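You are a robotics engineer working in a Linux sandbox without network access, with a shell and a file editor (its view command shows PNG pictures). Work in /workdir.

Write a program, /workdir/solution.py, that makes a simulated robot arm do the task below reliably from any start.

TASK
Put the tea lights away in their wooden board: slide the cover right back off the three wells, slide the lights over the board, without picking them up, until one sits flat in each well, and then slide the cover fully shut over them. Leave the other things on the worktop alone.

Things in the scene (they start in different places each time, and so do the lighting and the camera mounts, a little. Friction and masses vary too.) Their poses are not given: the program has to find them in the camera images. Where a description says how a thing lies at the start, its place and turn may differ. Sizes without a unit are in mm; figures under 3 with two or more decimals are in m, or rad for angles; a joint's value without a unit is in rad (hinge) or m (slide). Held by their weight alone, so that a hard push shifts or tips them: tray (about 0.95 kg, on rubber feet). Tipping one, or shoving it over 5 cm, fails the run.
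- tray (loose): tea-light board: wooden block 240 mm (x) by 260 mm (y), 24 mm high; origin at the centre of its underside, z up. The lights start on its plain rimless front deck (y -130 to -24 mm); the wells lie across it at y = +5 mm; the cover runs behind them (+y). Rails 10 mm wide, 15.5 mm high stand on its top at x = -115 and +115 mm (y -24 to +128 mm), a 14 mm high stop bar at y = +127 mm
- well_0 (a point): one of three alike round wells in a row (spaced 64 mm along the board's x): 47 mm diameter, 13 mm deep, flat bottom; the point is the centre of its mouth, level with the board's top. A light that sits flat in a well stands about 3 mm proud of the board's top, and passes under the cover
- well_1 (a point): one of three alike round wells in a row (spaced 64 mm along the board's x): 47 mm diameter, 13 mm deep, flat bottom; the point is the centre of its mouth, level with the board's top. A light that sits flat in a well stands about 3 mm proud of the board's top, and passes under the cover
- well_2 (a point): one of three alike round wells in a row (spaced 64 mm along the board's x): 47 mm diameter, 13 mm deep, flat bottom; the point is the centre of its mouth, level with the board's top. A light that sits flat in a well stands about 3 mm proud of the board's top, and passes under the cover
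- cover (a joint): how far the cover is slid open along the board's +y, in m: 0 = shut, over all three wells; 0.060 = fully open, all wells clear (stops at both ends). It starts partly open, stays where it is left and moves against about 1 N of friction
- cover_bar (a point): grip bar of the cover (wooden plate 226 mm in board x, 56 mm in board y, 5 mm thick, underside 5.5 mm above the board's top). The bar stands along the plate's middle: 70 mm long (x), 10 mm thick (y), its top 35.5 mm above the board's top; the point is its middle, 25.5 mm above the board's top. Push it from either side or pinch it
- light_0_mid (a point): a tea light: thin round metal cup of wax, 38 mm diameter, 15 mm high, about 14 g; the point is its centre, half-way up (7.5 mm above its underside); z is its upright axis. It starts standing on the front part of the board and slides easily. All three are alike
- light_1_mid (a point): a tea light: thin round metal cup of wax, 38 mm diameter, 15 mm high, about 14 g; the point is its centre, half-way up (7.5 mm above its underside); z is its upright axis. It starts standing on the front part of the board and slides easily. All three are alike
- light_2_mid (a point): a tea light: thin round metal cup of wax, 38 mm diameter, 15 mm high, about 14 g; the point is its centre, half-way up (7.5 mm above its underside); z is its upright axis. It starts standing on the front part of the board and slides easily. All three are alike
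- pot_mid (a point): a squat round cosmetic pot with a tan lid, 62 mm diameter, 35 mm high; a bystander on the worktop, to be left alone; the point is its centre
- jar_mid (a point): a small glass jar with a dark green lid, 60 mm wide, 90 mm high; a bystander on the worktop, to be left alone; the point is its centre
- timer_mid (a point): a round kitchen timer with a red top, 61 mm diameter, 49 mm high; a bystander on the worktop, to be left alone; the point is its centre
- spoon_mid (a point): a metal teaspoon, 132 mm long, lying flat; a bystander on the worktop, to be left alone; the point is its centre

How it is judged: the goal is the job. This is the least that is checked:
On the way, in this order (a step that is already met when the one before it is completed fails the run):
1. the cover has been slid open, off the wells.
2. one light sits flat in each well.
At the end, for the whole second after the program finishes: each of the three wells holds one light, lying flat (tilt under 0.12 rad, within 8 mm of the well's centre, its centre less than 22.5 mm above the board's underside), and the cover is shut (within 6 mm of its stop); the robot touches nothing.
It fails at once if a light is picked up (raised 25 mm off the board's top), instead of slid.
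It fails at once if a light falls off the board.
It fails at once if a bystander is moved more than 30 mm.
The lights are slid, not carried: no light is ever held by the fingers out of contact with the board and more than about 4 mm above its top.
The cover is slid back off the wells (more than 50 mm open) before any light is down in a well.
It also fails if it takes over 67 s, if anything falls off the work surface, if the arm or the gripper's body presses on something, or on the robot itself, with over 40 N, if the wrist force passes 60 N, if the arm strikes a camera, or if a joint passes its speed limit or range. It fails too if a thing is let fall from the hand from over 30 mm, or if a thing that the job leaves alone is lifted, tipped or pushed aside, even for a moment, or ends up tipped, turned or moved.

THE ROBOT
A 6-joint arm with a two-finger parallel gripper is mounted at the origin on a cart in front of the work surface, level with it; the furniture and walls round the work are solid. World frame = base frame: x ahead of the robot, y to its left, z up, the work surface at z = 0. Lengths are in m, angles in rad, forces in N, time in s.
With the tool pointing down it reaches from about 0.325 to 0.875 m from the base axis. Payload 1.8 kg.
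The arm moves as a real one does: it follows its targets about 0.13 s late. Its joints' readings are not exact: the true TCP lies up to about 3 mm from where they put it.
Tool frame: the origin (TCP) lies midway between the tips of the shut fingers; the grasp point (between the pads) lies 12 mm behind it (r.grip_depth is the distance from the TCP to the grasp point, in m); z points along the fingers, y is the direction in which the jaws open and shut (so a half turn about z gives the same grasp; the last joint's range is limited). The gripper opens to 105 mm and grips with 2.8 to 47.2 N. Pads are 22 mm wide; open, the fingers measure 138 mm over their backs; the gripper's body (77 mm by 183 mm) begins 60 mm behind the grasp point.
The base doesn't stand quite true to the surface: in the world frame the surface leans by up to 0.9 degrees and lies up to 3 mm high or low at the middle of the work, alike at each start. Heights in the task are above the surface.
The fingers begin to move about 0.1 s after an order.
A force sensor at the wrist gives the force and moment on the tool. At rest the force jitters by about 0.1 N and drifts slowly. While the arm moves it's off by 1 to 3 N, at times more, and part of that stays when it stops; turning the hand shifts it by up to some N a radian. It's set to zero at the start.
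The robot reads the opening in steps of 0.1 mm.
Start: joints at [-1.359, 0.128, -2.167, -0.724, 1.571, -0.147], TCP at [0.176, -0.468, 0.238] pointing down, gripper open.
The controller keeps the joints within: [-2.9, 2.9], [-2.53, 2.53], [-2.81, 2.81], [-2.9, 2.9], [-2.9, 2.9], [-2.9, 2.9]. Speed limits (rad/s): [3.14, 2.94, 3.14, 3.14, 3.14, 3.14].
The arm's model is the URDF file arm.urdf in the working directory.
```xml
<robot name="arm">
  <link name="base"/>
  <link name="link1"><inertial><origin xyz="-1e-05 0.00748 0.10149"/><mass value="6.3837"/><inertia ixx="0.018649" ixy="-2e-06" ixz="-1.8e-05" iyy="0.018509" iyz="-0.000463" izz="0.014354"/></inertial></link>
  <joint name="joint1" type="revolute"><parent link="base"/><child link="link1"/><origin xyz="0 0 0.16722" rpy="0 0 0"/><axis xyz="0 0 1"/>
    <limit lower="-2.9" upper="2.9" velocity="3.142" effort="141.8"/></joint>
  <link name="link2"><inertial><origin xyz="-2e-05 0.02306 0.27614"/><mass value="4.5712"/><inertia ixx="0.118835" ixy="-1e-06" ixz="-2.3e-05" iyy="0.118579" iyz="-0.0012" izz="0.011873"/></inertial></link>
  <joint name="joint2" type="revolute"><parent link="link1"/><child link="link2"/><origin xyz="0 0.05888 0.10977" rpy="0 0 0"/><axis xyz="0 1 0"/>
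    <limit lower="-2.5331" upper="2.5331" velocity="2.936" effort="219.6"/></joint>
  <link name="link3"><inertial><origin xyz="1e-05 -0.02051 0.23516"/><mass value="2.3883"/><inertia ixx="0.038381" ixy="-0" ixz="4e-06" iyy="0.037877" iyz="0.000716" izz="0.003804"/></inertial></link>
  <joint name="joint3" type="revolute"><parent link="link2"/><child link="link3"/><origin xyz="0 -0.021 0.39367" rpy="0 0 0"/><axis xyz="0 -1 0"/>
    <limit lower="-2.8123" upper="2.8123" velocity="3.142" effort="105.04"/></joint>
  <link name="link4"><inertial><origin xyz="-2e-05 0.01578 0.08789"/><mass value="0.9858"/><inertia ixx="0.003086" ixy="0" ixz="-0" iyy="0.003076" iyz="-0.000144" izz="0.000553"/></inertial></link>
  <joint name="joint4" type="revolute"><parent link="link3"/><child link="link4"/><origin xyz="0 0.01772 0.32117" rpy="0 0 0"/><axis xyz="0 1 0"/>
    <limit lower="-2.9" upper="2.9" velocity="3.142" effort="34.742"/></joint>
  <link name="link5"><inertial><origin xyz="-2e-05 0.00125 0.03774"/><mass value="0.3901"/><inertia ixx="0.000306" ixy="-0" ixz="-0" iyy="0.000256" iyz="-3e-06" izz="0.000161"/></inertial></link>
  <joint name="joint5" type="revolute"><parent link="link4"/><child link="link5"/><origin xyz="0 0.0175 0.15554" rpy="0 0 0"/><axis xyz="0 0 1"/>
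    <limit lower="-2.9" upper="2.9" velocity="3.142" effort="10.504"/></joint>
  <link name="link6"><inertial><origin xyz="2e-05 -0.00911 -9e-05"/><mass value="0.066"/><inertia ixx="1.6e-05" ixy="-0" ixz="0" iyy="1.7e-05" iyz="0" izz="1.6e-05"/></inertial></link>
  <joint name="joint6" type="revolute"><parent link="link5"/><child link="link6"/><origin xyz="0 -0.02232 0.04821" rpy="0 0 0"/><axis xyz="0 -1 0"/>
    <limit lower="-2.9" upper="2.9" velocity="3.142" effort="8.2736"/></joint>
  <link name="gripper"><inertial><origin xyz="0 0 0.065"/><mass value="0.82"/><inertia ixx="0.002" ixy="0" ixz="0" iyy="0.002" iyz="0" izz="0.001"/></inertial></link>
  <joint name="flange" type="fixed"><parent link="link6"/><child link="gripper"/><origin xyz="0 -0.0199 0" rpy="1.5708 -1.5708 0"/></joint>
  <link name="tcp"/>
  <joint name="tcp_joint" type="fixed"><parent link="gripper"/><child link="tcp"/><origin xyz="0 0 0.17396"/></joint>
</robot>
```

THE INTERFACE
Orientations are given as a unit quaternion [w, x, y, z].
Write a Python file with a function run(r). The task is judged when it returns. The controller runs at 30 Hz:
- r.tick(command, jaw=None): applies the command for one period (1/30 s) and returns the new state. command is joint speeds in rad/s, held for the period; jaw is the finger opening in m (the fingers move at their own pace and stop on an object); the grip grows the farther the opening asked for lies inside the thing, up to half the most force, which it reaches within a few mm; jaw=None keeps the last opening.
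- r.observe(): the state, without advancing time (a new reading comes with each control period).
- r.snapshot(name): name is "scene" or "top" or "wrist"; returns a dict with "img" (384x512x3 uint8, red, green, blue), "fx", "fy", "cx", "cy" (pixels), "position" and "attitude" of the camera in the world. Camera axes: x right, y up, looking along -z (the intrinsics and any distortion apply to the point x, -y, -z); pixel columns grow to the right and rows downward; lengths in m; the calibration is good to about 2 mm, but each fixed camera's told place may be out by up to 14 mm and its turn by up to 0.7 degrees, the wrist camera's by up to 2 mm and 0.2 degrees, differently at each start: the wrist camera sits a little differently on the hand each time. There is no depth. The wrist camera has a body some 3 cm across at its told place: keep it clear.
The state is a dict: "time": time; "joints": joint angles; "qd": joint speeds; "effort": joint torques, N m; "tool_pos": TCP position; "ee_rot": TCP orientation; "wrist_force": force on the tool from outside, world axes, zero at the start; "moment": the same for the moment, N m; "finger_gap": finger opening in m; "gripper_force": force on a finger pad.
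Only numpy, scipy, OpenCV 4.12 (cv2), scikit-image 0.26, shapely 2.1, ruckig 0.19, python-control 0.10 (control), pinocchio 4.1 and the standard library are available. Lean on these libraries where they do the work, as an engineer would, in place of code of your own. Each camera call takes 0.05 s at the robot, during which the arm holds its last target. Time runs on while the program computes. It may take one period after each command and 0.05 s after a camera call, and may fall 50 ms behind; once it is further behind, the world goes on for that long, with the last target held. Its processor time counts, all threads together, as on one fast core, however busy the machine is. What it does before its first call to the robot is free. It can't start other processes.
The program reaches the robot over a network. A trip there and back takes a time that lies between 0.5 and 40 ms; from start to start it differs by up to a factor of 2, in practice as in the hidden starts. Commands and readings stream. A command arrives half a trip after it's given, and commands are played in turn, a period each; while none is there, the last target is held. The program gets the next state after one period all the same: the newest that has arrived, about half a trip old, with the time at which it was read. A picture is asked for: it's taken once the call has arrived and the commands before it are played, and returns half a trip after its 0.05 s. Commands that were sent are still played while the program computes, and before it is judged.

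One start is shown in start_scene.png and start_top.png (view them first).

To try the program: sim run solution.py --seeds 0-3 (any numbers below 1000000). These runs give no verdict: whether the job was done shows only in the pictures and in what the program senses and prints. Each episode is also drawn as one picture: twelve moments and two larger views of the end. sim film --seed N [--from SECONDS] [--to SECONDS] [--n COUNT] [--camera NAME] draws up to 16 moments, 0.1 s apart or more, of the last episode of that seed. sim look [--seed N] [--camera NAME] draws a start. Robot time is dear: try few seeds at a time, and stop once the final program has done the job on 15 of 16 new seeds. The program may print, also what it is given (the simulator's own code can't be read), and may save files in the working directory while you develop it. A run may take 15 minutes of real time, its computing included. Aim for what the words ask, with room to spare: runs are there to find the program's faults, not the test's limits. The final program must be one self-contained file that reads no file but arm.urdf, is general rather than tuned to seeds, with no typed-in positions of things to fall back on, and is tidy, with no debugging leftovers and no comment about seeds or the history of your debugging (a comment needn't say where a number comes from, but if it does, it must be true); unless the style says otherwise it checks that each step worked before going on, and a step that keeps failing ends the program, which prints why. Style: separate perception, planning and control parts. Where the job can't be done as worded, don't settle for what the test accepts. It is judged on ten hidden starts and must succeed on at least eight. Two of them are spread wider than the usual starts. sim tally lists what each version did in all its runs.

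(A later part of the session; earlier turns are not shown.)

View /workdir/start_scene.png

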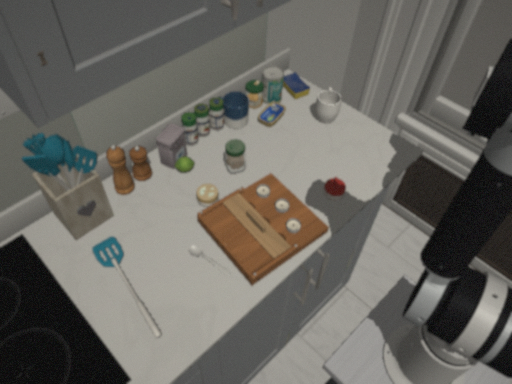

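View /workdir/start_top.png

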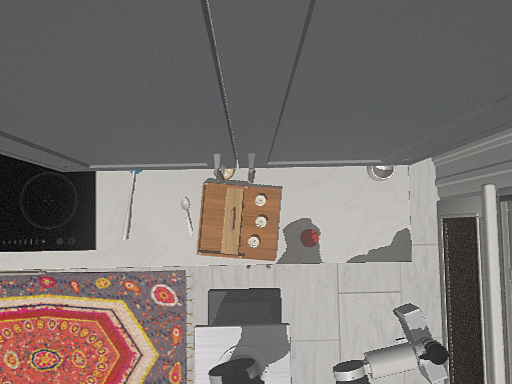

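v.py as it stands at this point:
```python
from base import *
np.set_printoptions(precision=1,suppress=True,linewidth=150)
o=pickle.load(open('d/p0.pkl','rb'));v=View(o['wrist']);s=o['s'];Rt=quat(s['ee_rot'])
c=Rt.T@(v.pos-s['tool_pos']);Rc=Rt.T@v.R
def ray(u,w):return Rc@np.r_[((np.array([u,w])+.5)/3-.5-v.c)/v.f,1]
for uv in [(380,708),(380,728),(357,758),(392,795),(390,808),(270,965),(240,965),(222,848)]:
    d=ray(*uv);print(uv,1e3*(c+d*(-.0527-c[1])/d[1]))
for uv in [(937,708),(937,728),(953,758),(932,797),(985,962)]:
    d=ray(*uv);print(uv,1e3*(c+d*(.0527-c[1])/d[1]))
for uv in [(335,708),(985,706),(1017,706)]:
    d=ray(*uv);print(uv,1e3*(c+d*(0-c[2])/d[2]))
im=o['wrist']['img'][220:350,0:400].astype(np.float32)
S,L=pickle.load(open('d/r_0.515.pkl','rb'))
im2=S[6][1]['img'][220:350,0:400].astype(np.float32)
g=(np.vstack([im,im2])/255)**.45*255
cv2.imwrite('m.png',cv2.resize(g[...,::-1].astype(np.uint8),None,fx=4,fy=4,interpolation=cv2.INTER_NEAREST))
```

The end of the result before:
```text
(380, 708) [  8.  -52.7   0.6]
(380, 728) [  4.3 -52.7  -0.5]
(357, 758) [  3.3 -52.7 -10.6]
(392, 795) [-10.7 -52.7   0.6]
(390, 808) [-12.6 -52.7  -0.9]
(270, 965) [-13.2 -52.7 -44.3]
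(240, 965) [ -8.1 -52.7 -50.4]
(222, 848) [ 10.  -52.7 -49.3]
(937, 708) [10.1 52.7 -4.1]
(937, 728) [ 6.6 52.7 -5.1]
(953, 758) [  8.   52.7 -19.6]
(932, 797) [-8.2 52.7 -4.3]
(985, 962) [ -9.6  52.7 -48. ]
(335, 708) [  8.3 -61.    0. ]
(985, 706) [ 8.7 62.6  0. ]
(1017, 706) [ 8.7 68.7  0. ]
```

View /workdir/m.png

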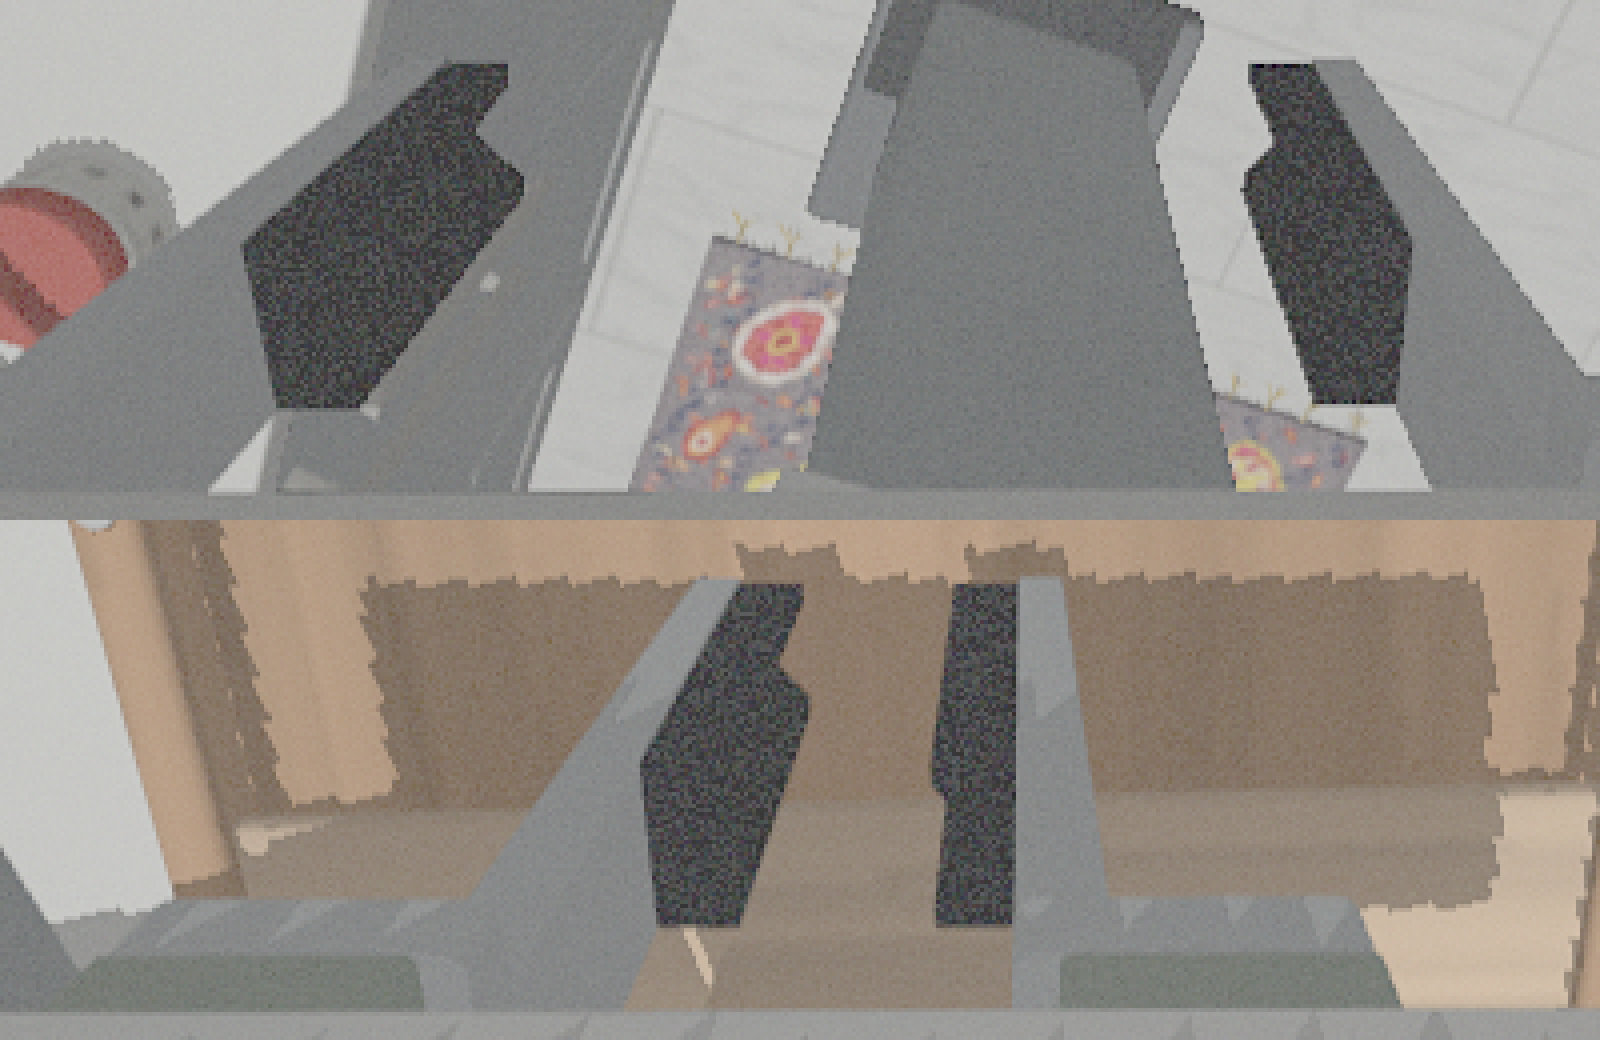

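```bash
cd /workdir; mkdir -p looks; for s in $(seq 20 59); do f=$(sim look --seed $s --camera top | awk '{print $2}'); mv $f looks/top_$s.png; done; for i in $(seq 11 22); do cp pics/look_$i.png looks/top_$((i-3)).png; done
cat > st.py <<'E'
import cv2,numpy as np,glob
np.set_printoptions(precision=0,suppress=True,linewidth=150)
for s in range(8,60):
    im=cv2.imread(f'looks/top_{s}.png').astype(np.float32);im[275:]=0
    w=(im[...,2]-im[...,0])/(im[...,2]+im[...,0]+10);w=cv2.GaussianBlur(w,(0,0),.7)
    m=(w>.19).astype(np.uint8)
    n,l,st,ce=cv2.connectedComponentsWithStats(m);k=1+np.argmax(st[1:,4])
    P=np.argwhere(l==k)[:,::-1].astype(np.float32);c,wh,a=cv2.minAreaRect(P);a=np.radians((a+45)%90-45)
    sc=260/(max(wh)+.5)
    ex=np.array([np.sin(a),-np.cos(a)]);ey=np.array([-np.cos(a),-np.sin(a)])
    f=lambda p:np.array([(p-c)@ex,(p-c)@ey])*sc
    H=np.zeros_like(m);cv2.fillConvexPoly(H,cv2.convexHull(P).astype(int),1);H=cv2.erode(H,np.ones((3,3)))
    n2,l2,s2,c2=cv2.connectedComponentsWithStats((H&(1-m)));L=np.array(sorted([list(f(c2[i])) for i in range(1,n2) if 60<s2[i,4]<200 and f(c2[i])[1]<-30]))
    red=((im[...,2]>2*im[...,1])&(im[...,2]>70)&(H==0)).astype(np.uint8);n3,_,s3,c3=cv2.connectedComponentsWithStats(red);t=f(c3[1+np.argmax(s3[1:,4])])
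    print(s,np.array(c),round(np.degrees(a)),round(min(wh)*sc),L.ravel(),'dx',np.diff(L[:,0]),'timer',t)
E
python st.py
```

```text
8 [243. 222.] -10 239 [-65. -65.   0. -70.  65. -94.] dx [65. 65.] timer [ -52. -226.]
9 [260. 216.] -7 239 [-61. -82.  -0. -63.  62. -84.] dx [60. 63.] timer [ -23. -217.]
10 [262. 216.] 8 239 [-63. -66.   7. -55.  82. -86.] dx [70. 75.] timer [ -47. -231.]
11 [246. 224.] 14 239 [-79. -72.   5. -96.  62. -61.] dx [84. 57.] timer [ -37. -231.]
12 [222. 217.] 11 239 [-72. -66.   1. -79.  61. -72.] dx [74. 59.] timer [ -22. -219.]
13 [229. 204.] 6 239 [-56. -60.   8. -69.  63. -55. 100. -81.] dx [64. 55. 37.] timer [ -20. -239.]
14 [292. 216.] -12 240 [-76. -81.   1. -87.  69. -65.] dx [78. 67.] timer [ -58. -235.]
15 [237. 213.] 13 239 [-65. -57.   9. -56.  80. -80.] dx [74. 71.] timer [ -29. -230.]
16 [289. 220.] 4 240 [-62. -89.  -0. -60.  71. -62.] dx [62. 72.] timer [ -45. -216.]
17 [265. 221.] 3 241 [-69. -85.  -2. -81.  80. -86.] dx [67. 82.] timer [ -27. -227.]
18 [252. 216.] 11 239 [-77. -59.  -1. -86.  78. -74.] dx [76. 78.] timer [ -55. -227.]
19 [222. 216.] 12 239 [-79. -79.   2. -68.  67. -69.] dx [81. 65.] timer [ -38. -225.]
20 [267. 226.] -2 242 [-66. -80.  -2. -62.  80. -82.] dx [64. 82.] timer [ -54. -245.]
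21 [254. 220.] 13 240 [-80. -77. -17. -52.  59. -63.] dx [63. 76.] timer [ -41. -217.]
22 [241. 224.] -4 239 [-83. -80.   2. -85.  74. -86.] dx [85. 72.] timer [ -43. -213.]
23 [218. 208.] 13 238 [-85. -93.  -8. -84.  61. -96.] dx [77. 69.] timer [ -59. -213.]
24 [294. 210.] 0 238 [-79. -94. -12. -64.  53. -94.] dx [67. 65.] timer [ -27. -220.]
25 [284. 214.] 5 241 [-70. -54.  -4. -57.  68. -73.] dx [66. 73.] timer [ -33. -222.]
26 [282. 215.] -6 241 [-67. -84.  -4. -63.  73. -81.] dx [63. 77.] timer [ -54. -219.]
27 [272. 210.] 6 240 [-60. -98.   8. -66.  71. -68.] dx [68. 63.] timer [ -35. -236.]
28 [232. 213.] 12 239 [-64. -75.   5. -67.  57. -50.] dx [70. 52.] timer [ -30. -224.]
29 [277. 225.] 7 240 [-82. -82.  -2. -79.  73. -79.] dx [80. 75.] timer [ -21. -220.]
30 [261. 220.] -2 240 [-70. -77.   2. -93.  79. -95.] dx [72. 77.] timer [ -54. -213.]
31 [266. 210.] 0 242 [-67. -98.  -4. -63.  58. -69.] dx [63. 62.] timer [ -24. -224.]
32 [257. 226.] 5 240 [-57. -58.  -1. -95.  56. -55.] dx [56. 57.] timer [ -21. -235.]
33 [272. 229.] 7 240 [-79. -75. -16. -52.  78. -70.] dx [63. 94.] timer [ -44. -234.]
34 [240. 219.] -6 239 [-80. -61. -12. -61.  73. -72.] dx [68. 85.] timer [ -30. -238.]
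35 [279. 218.] -13 240 [-58. -84.   7. -55.  62. -76.] dx [66. 55.] timer [ -49. -210.]
36 [274. 223.] 2 240 [-73. -73.   8. -95.  78. -61.] dx [81. 70.] timer [ -48. -228.]
37 [234. 223.] -4 238 [-54. -89.  -5. -53.  57. -79.] dx [50. 62.] timer [ -57. -227.]
38 [280. 216.] -4 239 [-81. -86. -19. -63.  48. -54.] dx [62. 67.] timer [ -36. -224.]
39 [217. 219.] 5 238 [-57. -81.   3. -55.  82. -72.] dx [60. 79.] timer [ -27. -214.]
40 [269. 221.] 14 239 [-68. -89.   4. -72.  62. -62.] dx [72. 58.] timer [ -42. -229.]
41 [219. 224.] 5 239 [-55. -89.  18. -95.  63. -55.] dx [73. 45.] timer [ -57. -212.]
42 [272. 218.] -4 240 [-63. -75.  -0. -67.  69. -65.] dx [62. 70.] timer [ -52. -227.]
43 [295. 208.] -11 241 [-71. -72.  -3. -84.  61. -78.] dx [67. 64.] timer [ -58. -234.]
44 [278. 218.] -14 241 [-88. -70.   8. -92.  72. -57.] dx [97. 64.] timer [ -47. -210.]
45 [254. 217.] -10 239 [-72. -59.  21. -96.  64. -51.] dx [93. 43.] timer [ -43. -227.]
46 [283. 220.] -4 240 [-67. -63.   3. -89.  76. -79.] dx [71. 72.] timer [ -40. -224.]
47 [227. 213.] 10 239 [-69. -50. -17. -88.  49. -63.] dx [53. 66.] timer [ -22. -211.]
48 [275. 226.] -7 239 [-71. -63.  -9. -83.  70. -85.] dx [62. 79.] timer [ -30. -210.]
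49 [277. 224.] -2 240 [-74. -74.   3. -79.  70. -72.] dx [77. 68.] timer [ -36. -214.]
50 [258. 221.] -10 239 [-74. -62.  -7. -76.  71. -70.] dx [67. 78.] timer [ -57. -233.]
51 [275. 214.] 9 240 [-80. -70.   0. -53.  68. -92.] dx [80. 68.] timer [ -46. -236.]
52 [268. 219.] 14 239 [-90. -70. -11. -82.  53. -58.] dx [79. 64.] timer [ -51. -215.]
53 [241. 220.] -11 239 [-72. -91.   5. -68.  72. -61.] dx [77. 67.] timer [ -26. -223.]
54 [264. 221.] -2 240 [-61. -80.   6. -88.  75. -58.] dx [66. 69.] timer [ -35. -210.]
55 [231. 210.] 6 239 [-82. -79.   2. -86.  61. -74.] dx [85. 59.] timer [ -36. -221.]
56 [279. 223.] -8 241 [-73. -80.   2. -89.  66. -81.] dx [75. 64.] timer [ -30. -227.]
57 [283. 228.] 4 240 [-71. -99.   2. -57.  77. -82.] dx [73. 75.] timer [ -33. -233.]
58 [241. 217.] 9 240 [-74. -55.   4. -93.  72. -95.] dx [78. 68.] timer [ -27. -236.]
59 [260. 223.] 2 240 [-69. -77.   8. -65.  63. -75.] dx [77. 55.] timer [ -50. -237.]
```

```bash
cd /workdir; cat > solution.py <<'E'
"""Put three tea lights away in their board: open the cover, push each light into a well, shut it.

Perception  finds the board roughly in the scene camera, then measures the board, the cover and
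            the lights in stereo pairs from the wrist camera.
Planning    chooses which light goes next, and along which path.
Control     moves the arm along paths, watching the wrist force.
Task        takes one step at a time, and looks again after each.

Lengths are in m. The board frame has the board's axes and its origin at the centre of its top.
"""
import itertools
from dataclasses import dataclass

import cv2
import numpy as np
import pinocchio as pin
import shapely
from scipy import ndimage
from scipy.optimize import least_squares, linear_sum_assignment
from scipy.spatial.transform import Rotation

# The board and the lights
BOARD_HALF_X, BOARD_HALF_Y, BOARD_HEIGHT = 0.120, 0.130, 0.024
RAIL_INNER_X, RAIL_FRONT_Y, RAIL_HEIGHT = 0.110, -0.024, 0.0155
WELL_Y, WELL_RADIUS, WELL_DEPTH = 0.005, 0.0235, 0.013
WELLS = np.array([[x, WELL_Y] for x in (-0.064, 0.0, 0.064)])
COVER_HALF_Y, COVER_TOP, COVER_TRAVEL = 0.028, 0.0105, 0.060
BAR_HALF_Y = 0.005
LIGHT_RADIUS, LIGHT_HEIGHT = 0.019, 0.015

# The hand. Held a little apart, the fingers cradle a light between their two front corners.
FINGER_HALF_WIDTH, FINGER_THICKNESS = 0.011, 0.0165
JAW_GAP = 0.022
STANDOFF = FINGER_HALF_WIDTH + np.sqrt(LIGHT_RADIUS**2 - (JAW_GAP / 2)**2)  # TCP to light's centre
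FIRST_HAND_ROW = 231  # the wrist picture shows the hand from this row down


class StepFailed(Exception):
    """A step could not be done; the message says why."""


def rotation_of(quaternion):
    return Rotation.from_quat(quaternion, scalar_first=True).as_matrix()


def unit(vectors):
    return vectors / np.linalg.norm(vectors, axis=-1, keepdims=True)


@dataclass
class Frame:
    """A pose in the world."""
    origin: np.ndarray
    axes: np.ndarray

    def to_world(self, points):
        return self.origin + np.asarray(points) @ self.axes.T

    def to_local(self, points):
        return (np.asarray(points) - self.origin) @ self.axes

    def moved(self, twist):
        """This frame, shifted by twist[:3] and turned by twist[3:], both in its own axes."""
        return Frame(self.to_world(twist[:3]),
                     self.axes @ Rotation.from_rotvec(twist[3:]).as_matrix())


@dataclass
class Scene:
    """What one survey found."""
    board: Frame
    opening: float      # how far the cover is open
    lights: np.ndarray  # centres of the lights' tops, board frame; empty if not looked for

    def seated(self):
        """{light: well} for the lights that sit flat; one hung on a rim stands higher."""
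        distance = np.linalg.norm(self.lights[:, None, :2] - WELLS, axis=2)
        low = self.lights[:, 2] < LIGHT_HEIGHT - WELL_DEPTH + 0.003
        return {i: int(d.argmin()) for i, d in enumerate(distance) if low[i] and d.min() < 0.007}


# ------------------------------------------------------------------------------------ perception

class View:
    """A picture, with the camera that took it."""

    def __init__(self, snapshot):
        self.image = snapshot["img"].astype(np.float32)
        self.camera = Frame(np.asarray(snapshot["position"]),
                            rotation_of(snapshot["attitude"]) * [1, -1, -1])
        self.focal = np.array([snapshot["fx"], snapshot["fy"]])
        self.centre = np.array([snapshot["cx"], snapshot["cy"]])
        # Warmth is high on the board, lower on the cover, near zero on the lights and the
        # worktop, and hardly changed by shadows.
        red, blue = self.image[..., 0], self.image[..., 2]
        self.warmth = cv2.GaussianBlur((red - blue) / (red + blue + 4), (0, 0), 0.8)

    def project(self, points):
        local = self.camera.to_local(points)
        return local[..., :2] / local[..., 2:] * self.focal + self.centre

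    def on_plane(self, pixels, height):
        """Where the pixels' rays meet a level plane."""
        rays = np.c_[(pixels - self.centre) / self.focal, np.ones(len(pixels))] @ self.camera.axes.T
        return self.camera.origin + rays * (height - self.camera.origin[2]) / rays[:, 2:]

    def warmth_at(self, pixels):
        """Warmth in a wrist picture: NaN outside it and where the hand may be."""
        return ndimage.map_coordinates(self.warmth[:FIRST_HAND_ROW],
                                       [pixels[..., 1], pixels[..., 0]], order=1, cval=np.nan)


@dataclass
class EdgeMatch:
    """Model points and the image edges found for them in one view."""
    view: View
    points: np.ndarray
    pixels: np.ndarray
    normals: np.ndarray

    def errors(self, frame):
        """Distances in pixels from the edges, with the model placed at the frame."""
        offsets = self.view.project(frame.to_world(self.points)) - self.pixels
        return np.sum(offsets * self.normals, axis=1)


def match_edges(view, frame, points, away_from_wood, reach):
    """Look across each point of a level outline, up to reach pixels, for where the wood ends."""
    def project(model):
        return view.project(frame.to_world(model))

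    pixels = project(points)
    along = unit(project(points + 1e-3 * np.cross(away_from_wood, [0, 0, 1])) - pixels)
    across = project(points + 1e-3 * away_from_wood) - pixels
    normals = unit(across - along * np.sum(across * along, axis=1, keepdims=True))

    steps = np.arange(-reach - 2, reach + 2.1, 0.5)
    profiles = view.warmth_at(pixels[:, None] + steps[:, None] * normals[:, None])
    drop = np.nan_to_num(profiles[:, :-4] - profiles[:, 4:])
    peak = drop[:, 1:-1].argmax(axis=1) + 1
    before, top, after = (drop[np.arange(len(peak)), peak + k] for k in (-1, 0, 1))
    found = (top > 0.1) & (top >= before) & (top >= after) & (before > 0) & (after > 0)
    shift = steps[peak + 2] + 0.25 * (after - before) / np.maximum(2 * top - before - after, 1e-6)
    edges = pixels + shift[:, None] * normals
    return EdgeMatch(view, points[found], edges[found], normals[found])


def find_board(view):
    """The board's rough pose: the largest patch of wood, its deck at the end with the lights."""
    hue, saturation, _ = cv2.split(
        cv2.cvtColor(cv2.GaussianBlur(view.image / 255, (0, 0), 1), cv2.COLOR_RGB2HSV))
    wood = ((hue > 12) & (hue < 65) & (saturation > 0.33)).astype(np.uint8)
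    wood = cv2.morphologyEx(wood, cv2.MORPH_OPEN, np.ones((3, 3), np.uint8))
    contours = cv2.findContours(wood, cv2.RETR_EXTERNAL, cv2.CHAIN_APPROX_NONE)[0]
    if not contours:
        raise StepFailed("no board in sight")
    hull = cv2.convexHull(max(contours, key=cv2.contourArea))
    outline = view.on_plane(hull[:, 0], BOARD_HEIGHT)[:, :2]
    centre, size, angle = cv2.minAreaRect(outline.astype(np.float32))
    inside = cv2.erode(cv2.fillConvexPoly(np.zeros_like(wood), hull, 1), np.ones((7, 7), np.uint8))
    gaps = np.argwhere(inside > wood)[:, ::-1]
    if min(size) < 0.20 or max(size) > 0.34 or not len(gaps):
        raise StepFailed("nothing in sight looks like the board with its lights")
    to_deck = np.median(view.on_plane(gaps, BOARD_HEIGHT)[:, :2], axis=0) - centre
    turns = (Rotation.from_euler("z", angle + 90 * k, degrees=True).as_matrix() for k in range(4))
    return Frame(np.r_[centre, BOARD_HEIGHT], min(turns, key=lambda axes: axes[:2, 1] @ to_deck))


def board_outline():
    """Points on the board's outline as seen from above it, and their outward directions."""
    x, y = BOARD_HALF_X, BOARD_HALF_Y
    edges = [((0.008 - x, -y, 0), (x - 0.008, -y, 0), (0, -1, 0), 60)]
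    for side in (-1, 1):
        edges += [((side * x, 0.008 - y, 0), (side * x, RAIL_FRONT_Y - 0.012, 0), (side, 0, 0), 25),
                  ((side * x, RAIL_FRONT_Y + 0.020, RAIL_HEIGHT), (side * x, 0.1, RAIL_HEIGHT),
                   (side, 0, 0), 25)]
    return (np.vstack([np.linspace(start, end, n) for start, end, _, n in edges]),
            np.vstack([np.tile(outward, (n, 1)) for _, _, outward, n in edges]))


def fit_board(views, board):
    """Refine the board's pose by fitting its outline to the wrist views."""
    points, outward = board_outline()
    for reach in (32, 10, 4):
        matches = [match_edges(view, board, points, outward, reach) for view in views]

        def errors(twist):
            frame = board.moved(twist)
            near_level = np.r_[frame.axes[:2, 2] / 0.01, (frame.origin[2] - BOARD_HEIGHT) / 0.005]
            return np.concatenate([match.errors(frame) for match in matches] + [near_level])

        fit = least_squares(errors, np.zeros(6), loss="cauchy", f_scale=reach / 6, x_scale=0.01)
        board = board.moved(fit.x)
    agreed = np.vstack([match.points[abs(match.errors(board)) < 1.2] for match in matches])
    on_sides = (agreed[:, 1] == -BOARD_HALF_Y, agreed[:, 0] == -BOARD_HALF_X,
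                agreed[:, 0] == BOARD_HALF_X)
    return board, min(side.sum() for side in on_sides) >= 25


def warmth_map(view, board, xs, ys, height):
    """The view's warmth on a grid (rows y, columns x) at a height above the board."""
    grid = np.stack(np.broadcast_arrays(xs[None], ys[:, None], height), axis=-1)
    return view.warmth_at(view.project(board.to_world(grid)))


def measure_opening(views, board):
    """How far the cover is open, from where the board's warm wood gives way to its paler wood."""
    beside_wells = np.r_[np.linspace(0.026, 0.038, 10), np.linspace(0.088, 0.096, 6)]
    xs = np.r_[-beside_wells, beside_wells]
    openings = np.arange(-0.005, COVER_TRAVEL + 0.005, 0.00025)
    front = WELL_Y - COVER_HALF_Y + openings

    def drop(half_span):
        return np.nanmean(np.hstack([
            warmth_map(view, board, xs, front - half_span, COVER_TOP)
            - warmth_map(view, board, xs, front + half_span, COVER_TOP) for view in views]), axis=1)

    contrast = (drop(0.001) + drop(0.003)) / 2
    if not contrast.max() > 0.03:
        raise StepFailed("the cover's edge cannot be seen")
    return float(openings[contrast.argmax()])


def fit_light(views, board, centre):
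    """Refine the centre of a light's top, from the parts of its rim that stand against wood."""
    angles = np.linspace(0, 2 * np.pi, 72, endpoint=False)
    outward = np.c_[np.cos(angles), np.sin(angles), np.zeros_like(angles)]
    light = board.moved(np.r_[centre, 0, 0, 0])
    for reach in (7, 4, 2):
        matches = []
        for view in views:
            far_side = outward @ light.to_local(view.camera.origin) < LIGHT_RADIUS
            matches.append(match_edges(view, light, LIGHT_RADIUS * outward[far_side],
                                       -outward[far_side], reach))
        if min(len(match.points) for match in matches) < 10:
            raise StepFailed("a light's rim cannot be made out")

        def errors(shift):
            frame = Frame(light.to_world(shift), light.axes)
            return np.concatenate([match.errors(frame) for match in matches])

        fit = least_squares(errors, np.zeros(3), loss="cauchy", f_scale=reach / 4, x_scale=0.01)
        light = Frame(light.to_world(fit.x), light.axes)
    return board.to_local(light.origin)


def find_lights(views, board, opening):
    """The centres of the three lights' tops: pale discs on the wood in front of the cover."""
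    cell = 0.001
    xs = np.arange(-RAIL_INNER_X, RAIL_INNER_X, cell)
    ys = np.arange(-BOARD_HALF_Y, WELL_Y - COVER_HALF_Y + opening, cell)
    maps = [warmth_map(view, board, xs, ys, LIGHT_HEIGHT / 2) for view in views]
    pale = np.mean([warmth < 0.55 * np.nanmedian(warmth) for warmth in maps], axis=0)
    radius = round(LIGHT_RADIUS / cell)
    disc = cv2.getStructuringElement(cv2.MORPH_ELLIPSE, (2 * radius + 1,) * 2).astype(float)
    score = cv2.filter2D(pale, -1, disc / disc.sum(), borderType=cv2.BORDER_CONSTANT)
    lights = []
    for _ in WELLS:
        _, best, _, (column, row) = cv2.minMaxLoc(score)
        if best < 0.55:
            raise StepFailed(f"only {len(lights)} lights can be seen on the board")
        lights.append(fit_light(views, board, [xs[column], ys[row], LIGHT_HEIGHT / 2]))
        cv2.circle(score, (column, row), round(1.6 * radius), 0, -1)
    return np.array(lights)


# -------------------------------------------------------------------------------------- planning

LANDING_GAP = 0.007      # the fingers come down this far behind what they will push
FOLLOW_THROUGH = 0.008   # a push goes on this far past the well's centre, over the sunken light
AMPLE_CLEARANCE = 0.008
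BENDS = np.radians([0, -12, 12, -24, 24, -36, 36])


@dataclass
class Push:
    """The way of one light into its well."""
    track: np.ndarray     # where the light's centre passes, board xy
    headings: np.ndarray  # the direction of travel there, as a turn from the board's +y
    bend: float

    def directions(self):
        return np.c_[-np.sin(self.headings), np.cos(self.headings)]

    def hand_track(self):
        return self.track - STANDOFF * self.directions()

    def swept_area(self):
        """The area that the fingers and the light pass over."""
        ahead = self.directions()
        aside = ahead[:, ::-1] * [1, -1] * (JAW_GAP / 2 + FINGER_THICKNESS)
        corners = np.stack([self.hand_track() + a * FINGER_HALF_WIDTH * ahead + b * aside
                            for a in (-1, 1) for b in (-1, 1)], axis=1)
        steps = shapely.multipoints(np.concatenate([corners[:-1], corners[1:]], axis=1))
        light = shapely.LineString(self.track[1:-1]).buffer(LIGHT_RADIUS)
        return shapely.GeometryCollection([*shapely.convex_hull(steps), light])


def shape_push(light, well, bend):
    """A smooth push that sets off at the angle bend to the straight line, and ends in the well."""
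    offset = well - light
    distance = np.linalg.norm(offset)
    heading = np.arctan2(-offset[0], offset[1]) + bend
    control = light + distance / 2 * np.array([-np.sin(heading), np.cos(heading)])
    t = np.linspace(0, 1, 13)[:, None]
    curve = (1 - t)**2 * light + 2 * t * (1 - t) * control + t**2 * well
    tangents = unit((1 - t) * (control - light) + t * (well - control))
    track = np.vstack([light - LANDING_GAP * tangents[0], curve,
                       well + FOLLOW_THROUGH * tangents[-1]])
    tangents = np.vstack([tangents[0], tangents, tangents[-1]])
    return Push(track, np.unwrap(np.arctan2(-tangents[:, 0], tangents[:, 1])), bend)


def plan_push(scene):
    """The first push of the order that keeps best clear of the other lights, rails and cover."""
    seated = scene.seated()
    lights = np.delete(scene.lights[:, :2], list(seated), axis=0)
    wells = np.delete(WELLS, list(seated.values()), axis=0)
    wells = wells[linear_sum_assignment(np.sum((lights[:, None] - wells)**2, axis=2))[1]]
    cover_front = WELL_Y - COVER_HALF_Y + scene.opening
    fixed = shapely.union_all([
        shapely.box(-BOARD_HALF_X, RAIL_FRONT_Y, -RAIL_INNER_X, BOARD_HALF_Y),
        shapely.box(RAIL_INNER_X, RAIL_FRONT_Y, BOARD_HALF_X, BOARD_HALF_Y),
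        shapely.box(-BOARD_HALF_X, cover_front + FOLLOW_THROUGH, BOARD_HALF_X, BOARD_HALF_Y)])

    options = []  # for each light: (push, clearance to the fixed parts, clearances to the lights)
    for light, well in zip(lights, wells):
        pushes = [shape_push(light, well, bend) for bend in BENDS]
        areas = [push.swept_area() for push in pushes]
        options.append([(push, area.distance(fixed),
                         shapely.distance(area, shapely.points(lights)) - LIGHT_RADIUS)
                        for push, area in zip(pushes, areas) if not area.intersects(fixed)])
    if not all(options):
        raise StepFailed("a light lies where the fingers cannot get behind it")

    def best_push(light, still_standing):
        rated = [(min(AMPLE_CLEARANCE, to_fixed, *to_lights[list(still_standing)])
                  - 0.003 * abs(push.bend), push) for push, to_fixed, to_lights in options[light]]
        return max(rated, key=lambda pair: pair[0])

    plans = [[best_push(light, order[k + 1:]) for k, light in enumerate(order)]
             for order in itertools.permutations(range(len(lights)))]
    return max(plans, key=lambda plan: sorted(rating for rating, _ in plan))[0][1]


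# --------------------------------------------------------------------------------------- control

PERIOD = 1 / 30
JOINT_LIMITS = np.array([2.9, 2.53, 2.81, 2.9, 2.9, 2.9]) - 0.05
JOINT_SPEED, TURN_SPEED = 1.5, 1.2  # peaks, rad/s
TRAVEL_SPEED, TRAVEL_ACCELERATION = 0.35, 1.2


def ease(duration):
    """Minimum-jerk progress from 0 to 1, a value for each period; its peak rate is 1.875."""
    t = np.linspace(0, 1, max(int(np.ceil(duration / PERIOD)), 2) + 1)[1:]
    return t**3 * (10 - 15 * t + 6 * t**2)


class Arm:
    """Keeps the joint target, and streams the joint speeds that move it."""

    def __init__(self, robot):
        self.robot = robot
        self.model = pin.buildModelFromUrdf("arm.urdf")
        self.data = self.model.createData()
        self.tcp = self.model.getFrameId("tcp")
        self.state = robot.observe()
        self.target = np.array(self.state["joints"])
        self.forces = [self.state["wrist_force"]]

    def pose(self, joints):
        pin.framesForwardKinematics(self.model, self.data, joints)
        placement = self.data.oMf[self.tcp]
        return Frame(placement.translation.copy(), placement.rotation.copy())

    def solve(self, goal):
        """The joints near the present target that put the tool at the goal."""
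        joints = self.target.copy()
        for _ in range(60):
            now = self.pose(joints)
            error = np.r_[goal.origin - now.origin, pin.log3(goal.axes @ now.axes.T)]
            if np.linalg.norm(error) < 1e-6 and np.all(abs(joints) < JOINT_LIMITS):
                return joints
            jacobian = pin.computeFrameJacobian(self.model, self.data, joints, self.tcp,
                                                pin.LOCAL_WORLD_ALIGNED)
            step = np.linalg.solve(jacobian, error)
            joints += step / max(1, abs(step).max() / 0.3)
        raise StepFailed(f"the tool cannot reach {goal.origin.round(3)}")

    def command(self, joints):
        self.state = self.robot.tick((joints - self.target) / PERIOD, JAW_GAP)
        self.target = joints
        self.forces = self.forces[-3:] + [self.state["wrist_force"]]

    def settle(self):
        """Hold the target until the arm has caught up with it."""
        for tick in range(20):
            self.command(self.target)
            if tick >= 5 and abs(self.state["qd"]).max() < 0.008:
                return

    def move_joints(self, goal):
        start = self.target
        change = goal - start
        for progress in ease(max(1.875 * abs(change).max() / JOINT_SPEED, 0.1)):
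            self.command(start + progress * change)

    def swing(self, goal):
        """A long move through free space."""
        self.move_joints(self.solve(goal))

    def line(self, goal, speed=TRAVEL_SPEED):
        """The poses, a period apart, of a smooth straight move from the target to the goal."""
        start = self.pose(self.target)
        shift, turn = goal.origin - start.origin, pin.log3(start.axes.T @ goal.axes)
        distance = np.linalg.norm(shift)
        duration = max(1.875 * distance / speed, np.sqrt(5.8 * distance / TRAVEL_ACCELERATION),
                       1.875 * np.linalg.norm(turn) / TURN_SPEED)
        return [Frame(start.origin + k * shift, start.axes @ pin.exp3(k * turn))
                for k in ease(duration)]

    def creep(self, goal, speed):
        """The poses of a straight move at a slow, even speed."""
        start = self.pose(self.target).origin
        count = int(np.linalg.norm(goal.origin - start) / (speed * PERIOD)) + 2
        return [Frame(origin, goal.axes) for origin in np.linspace(start, goal.origin, count)[1:]]

    def move(self, goal):
        for pose in self.line(goal):
            self.command(self.solve(pose))

    def resting_force(self):
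        return np.mean(self.forces, axis=0)

    def follow(self, poses, force_limit, zero, catch_up=True):
        """Follow the poses. If the force grows past the limit, give way and return where it did."""
        for pose in poses + poses[-1:] * (6 if catch_up else 0):
            self.command(self.solve(pose))
            if np.linalg.norm(self.state["wrist_force"] - zero) > force_limit:
                contact = np.array(self.state["tool_pos"])
                self.move_joints(np.array(self.state["joints"]))
                return contact
        return None


# ------------------------------------------------------------------------------------------ task

SURVEY_SPOTS = [(-0.100, -0.090, 0.168), (0.030, -0.090, 0.168)]  # TCP, board frame
TRAVEL_HEIGHT = 0.055  # of the fingertips above the board: clear of the bar
BAR_PUSH_HEIGHT = 0.022
LIGHT_PUSH_HEIGHT = 0.0060
OPEN_ENOUGH, SHUT_ENOUGH = COVER_TRAVEL - 0.003, 0.002
COVER_TRIES, PUSH_TRIES = 3, 6


class Job:
    def __init__(self, robot):
        self.robot = robot
        self.arm = Arm(robot)
        self.board = find_board(View(robot.snapshot("scene")))
        self.height_error = 0.0  # where touch finds the board's top, less where the camera does

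    def hand_pose(self, x, y, height, heading=0.0):
        """Fingers square to the board, the camera's side of the hand facing along the heading."""
        sin, cos = np.sin(heading), np.cos(heading)
        axes = np.array([[-sin, cos, 0], [cos, sin, 0], [0, 0, -1]])
        return Frame(self.board.to_world([x, y, height + self.height_error]), self.board.axes @ axes)

    def survey(self, with_lights=True):
        """Take a stereo pair, nearer spot first, and measure the scene; look again if in doubt."""
        for _ in range(3):
            here = self.arm.state["tool_pos"]
            poses = sorted((self.hand_pose(*spot) for spot in SURVEY_SPOTS),
                           key=lambda pose: np.linalg.norm(pose.origin - here))
            views = []
            for pose in poses:
                self.arm.move(pose)
                self.arm.settle()
                views.append(View(self.robot.snapshot("wrist")))
            try:
                self.board, well_seen = fit_board(views, self.board)
                if not well_seen:
                    raise StepFailed("the board's outline cannot be made out")
                opening = measure_opening(views, self.board)
                lights = find_lights(views, self.board, opening) if with_lights else np.empty((0, 3))
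                return Scene(self.board, opening, lights)
            except StepFailed as failure:
                reason = failure
        raise reason

    def come_down(self, x, y, height, heading=0.0):
        """Lower the fingers to a spot. False if they meet something on the way."""
        self.arm.move(self.hand_pose(x, y, TRAVEL_HEIGHT, heading))
        self.arm.settle()
        descent = self.arm.line(self.hand_pose(x, y, height, heading), speed=0.12)
        return self.arm.follow(descent, 5.0, self.arm.resting_force()) is None

    def rise(self, back_off=0.0):
        """Draw back along the hand's heading, then lift the fingers clear of the board."""
        hand = self.arm.pose(self.arm.target).moved([-back_off, 0, 0, 0, 0, 0])
        if back_off:
            self.arm.move(hand)
        lift = TRAVEL_HEIGHT - self.board.to_local(hand.origin)[2]
        self.arm.move(hand.moved([0, 0, -lift, 0, 0, 0]))

    def slide_cover(self, opening, goal):
        """Push the bar toward one of the cover's stops, and feel for the stop at the end."""
        way = 1 if goal > 0 else -1

        def hand_y(cover):
            return WELL_Y + cover - way * (BAR_HALF_Y + FINGER_HALF_WIDTH)

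        def hand_at(cover):
            return self.hand_pose(0, hand_y(cover), BAR_PUSH_HEIGHT)

        if self.come_down(0, hand_y(opening - way * LANDING_GAP), BAR_PUSH_HEIGHT):
            zero = self.arm.resting_force()
            stroke = self.arm.line(hand_at(goal - way * 0.004), speed=0.08)
            if self.arm.follow(stroke, 6.0, zero, catch_up=False) is None:
                self.arm.follow(self.arm.creep(hand_at(goal + way * 0.005), 0.007), 3.5, zero)
        self.rise(back_off=way * 0.004)

    def set_cover(self, scene, goal):
        """Slide the cover fully open or shut; return the survey that shows it so."""
        for _ in range(COVER_TRIES):
            self.slide_cover(scene.opening, goal)
            scene = self.survey(with_lights=goal > 0)
            if scene.opening > OPEN_ENOUGH if goal > 0 else scene.opening < SHUT_ENOUGH:
                return scene
        raise StepFailed(f"the cover sticks, {1000 * scene.opening:.0f} mm open")

    def feel_height(self):
        """Touch the wood on both sides of the middle well, to correct the camera's height."""
        contact = None
        if self.come_down(0, WELL_Y, 0.005):
            probe = self.arm.creep(self.hand_pose(0, WELL_Y, -0.005), 0.006)
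            contact = self.arm.follow(probe, 2.0, self.arm.resting_force())
        self.rise()
        if contact is None:
            raise StepFailed("the board's top is not where it was seen")
        self.height_error = self.board.to_local(contact)[2]

    def push_light(self, push):
        """Slide one light along its track, slowly where it tips into the well."""
        waypoints = np.c_[push.hand_track(), push.headings]
        lengths = np.r_[0, np.cumsum(np.linalg.norm(np.diff(waypoints[:, :2], axis=0), axis=1))]
        poses, done = [], 0.0
        while done < lengths[-1]:
            to_go = lengths[-1] - done
            speed = min(np.interp(done, [0, LANDING_GAP, 0.02], [0.02, 0.03, 0.06]),
                        np.interp(to_go, [0.028, 0.045], [0.025, 0.06]))
            done += speed * PERIOD
            x, y, heading = (np.interp(done, lengths, column) for column in waypoints.T)
            poses.append(self.hand_pose(x, y, LIGHT_PUSH_HEIGHT, heading))
        x, y, heading = waypoints[0]
        if self.come_down(x, y, LIGHT_PUSH_HEIGHT, heading):
            self.arm.follow(poses, 4.0, self.arm.resting_force())
            self.rise(back_off=0.004)
        else:
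            self.rise()

    def seat_lights(self, scene):
        """Push lights until a survey shows one flat in each well; return that survey."""
        for _ in range(PUSH_TRIES):
            self.push_light(plan_push(scene))
            scene = self.survey()
            if len(scene.seated()) == len(WELLS):
                return scene
        raise StepFailed(f"only {len(scene.seated())} lights sit flat after {PUSH_TRIES} pushes")

    def run(self):
        self.arm.swing(self.hand_pose(*SURVEY_SPOTS[0]))
        scene = self.set_cover(self.survey(with_lights=False), COVER_TRAVEL)
        self.feel_height()
        scene = self.seat_lights(scene)
        self.set_cover(scene, 0.0)


def run(r):
    try:
        Job(r).run()
        print("Done: a light sits in each well and the cover is shut.")
    except StepFailed as failure:
        print(f"Stopped: {failure}.")
E
cat > dev_tail.py <<'E'

# ---- dev instrumentation
import pickle as _pk, time as _tm
np.set_printoptions(precision=1,suppress=True,linewidth=160)
_S=[];_L=[]
class _R:
    def __init__(s,r): s.r=r
    def observe(s): return s.r.observe()
    def tick(s,c,j=None):
        st=s.r.tick(c,j);_L.append(st);return st
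    def snapshot(s,n):
        p=s.r.snapshot(n);_S.append((n,p,s.r.observe()));return p
_sv=Job.survey
def _survey(s,*a,**k):
    b0=s.board;n=len(_S);sc=_sv(s,*a,**k)
    print(f"t={s.arm.state['time']:.1f} n{len(_S)-n} B",sc.board.origin*1e3,'yaw %.2f'%np.degrees(np.arctan2(sc.board.axes[1,0],sc.board.axes[0,0])),'tilt',np.degrees(sc.board.axes[:2,2]),'open %.1f'%(sc.opening*1e3),(sc.lights[np.argsort(sc.lights[:,0])]*1e3).ravel())
    return sc
Job.survey=_survey
_fo=Arm.follow;_J=[]
def _follow(s,poses,lim,zero,**k):
    i=len(_L);c=_fo(s,poses,lim,zero,**k);f=max(np.linalg.norm(x['wrist_force']-zero) for x in _L[i:])
    z=[_J[0].board.to_local(x['tool_pos'])[2]*1e3-_J[0].height_error*1e3 for x in _L[i:]]
    if c is not None or lim==4.0 or f>.6*lim: print(f"   follow lim {lim} t={s.state['time']:.1f} fmax {f:.1f} z {min(z):.1f}..{max(z):.1f}",None if c is None else _J[0].board.to_local(c)*1e3)
    return c
Arm.follow=_follow
_pl=Job.push_light
def _push(s,p):
    print('   push',p.track[1]*1e3,p.track[-2]*1e3,np.degrees(p.headings[[0,-1]]));_pl(s,p)
Job.push_light=_push
_jr=Job.run
def _run(s):
    _J.append(s);print('coarse',s.board.origin*1e3,'%.1f'%np.degrees(np.arctan2(s.board.axes[1,0],s.board.axes[0,0])));_jr(s)
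Job.run=_run
_run0=run
def run(r):
    try:_run0(_R(r))
    finally:
        n='d/e_%d.pkl'%int(_tm.time()*10%1e6);_pk.dump((_S,_L),open(n+str(int(_S[0][1]['fx']*100)),'wb'));print(n+str(int(_S[0][1]['fx']*100)))
E
cat > t.py <<'E'
from solution import *
import pickle,time,glob
np.set_printoptions(precision=2,suppress=True,linewidth=150)
S,L=pickle.load(open('d/r_0.515.pkl','rb'))
b=find_board(View(S[0][1]));print(b)
for idx in([2,3],[2,4],[3,4]):
    V=[View(S[i][1]) for i in idx];t=time.time()
    B,ok=fit_board(V,b);print(B.origin*1e3,np.degrees(Rotation.from_matrix(B.axes).as_euler('xyz')),ok)
    o=measure_opening(V,B);l=find_lights(V,B,o);print(o,l*1e3,time.time()-t)
    p,n=board_outline()
    for v in V:
        m=match_edges(v,B,p,n,4);e=m.errors(B);print(len(e),e.std(),e[::6])
t=time.time();print(plan_push(Scene(B,.06,l)).track*1e3,time.time()-t)
E
python t.py
```

```text
Frame(origin=array([ 0.51, -0.01,  0.02]), axes=array([[ 0.97,  0.25,  0.  ],
       [-0.25,  0.97,  0.  ],
       [ 0.  ,  0.  ,  1.  ]]))
[530.74  43.14  23.21] [  0.32  -0.79 -13.52] False
Traceback (most recent call last):
  File "/workdir/t.py", line 9, in <module>
    o=measure_opening(V,B);l=find_lights(V,B,o);print(o,l*1e3,time.time()-t)
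  File "/workdir/solution.py", line 220, in measure_opening
    raise StepFailed("the cover's edge cannot be seen")
solution.StepFailed: the cover's edge cannot be seen
```

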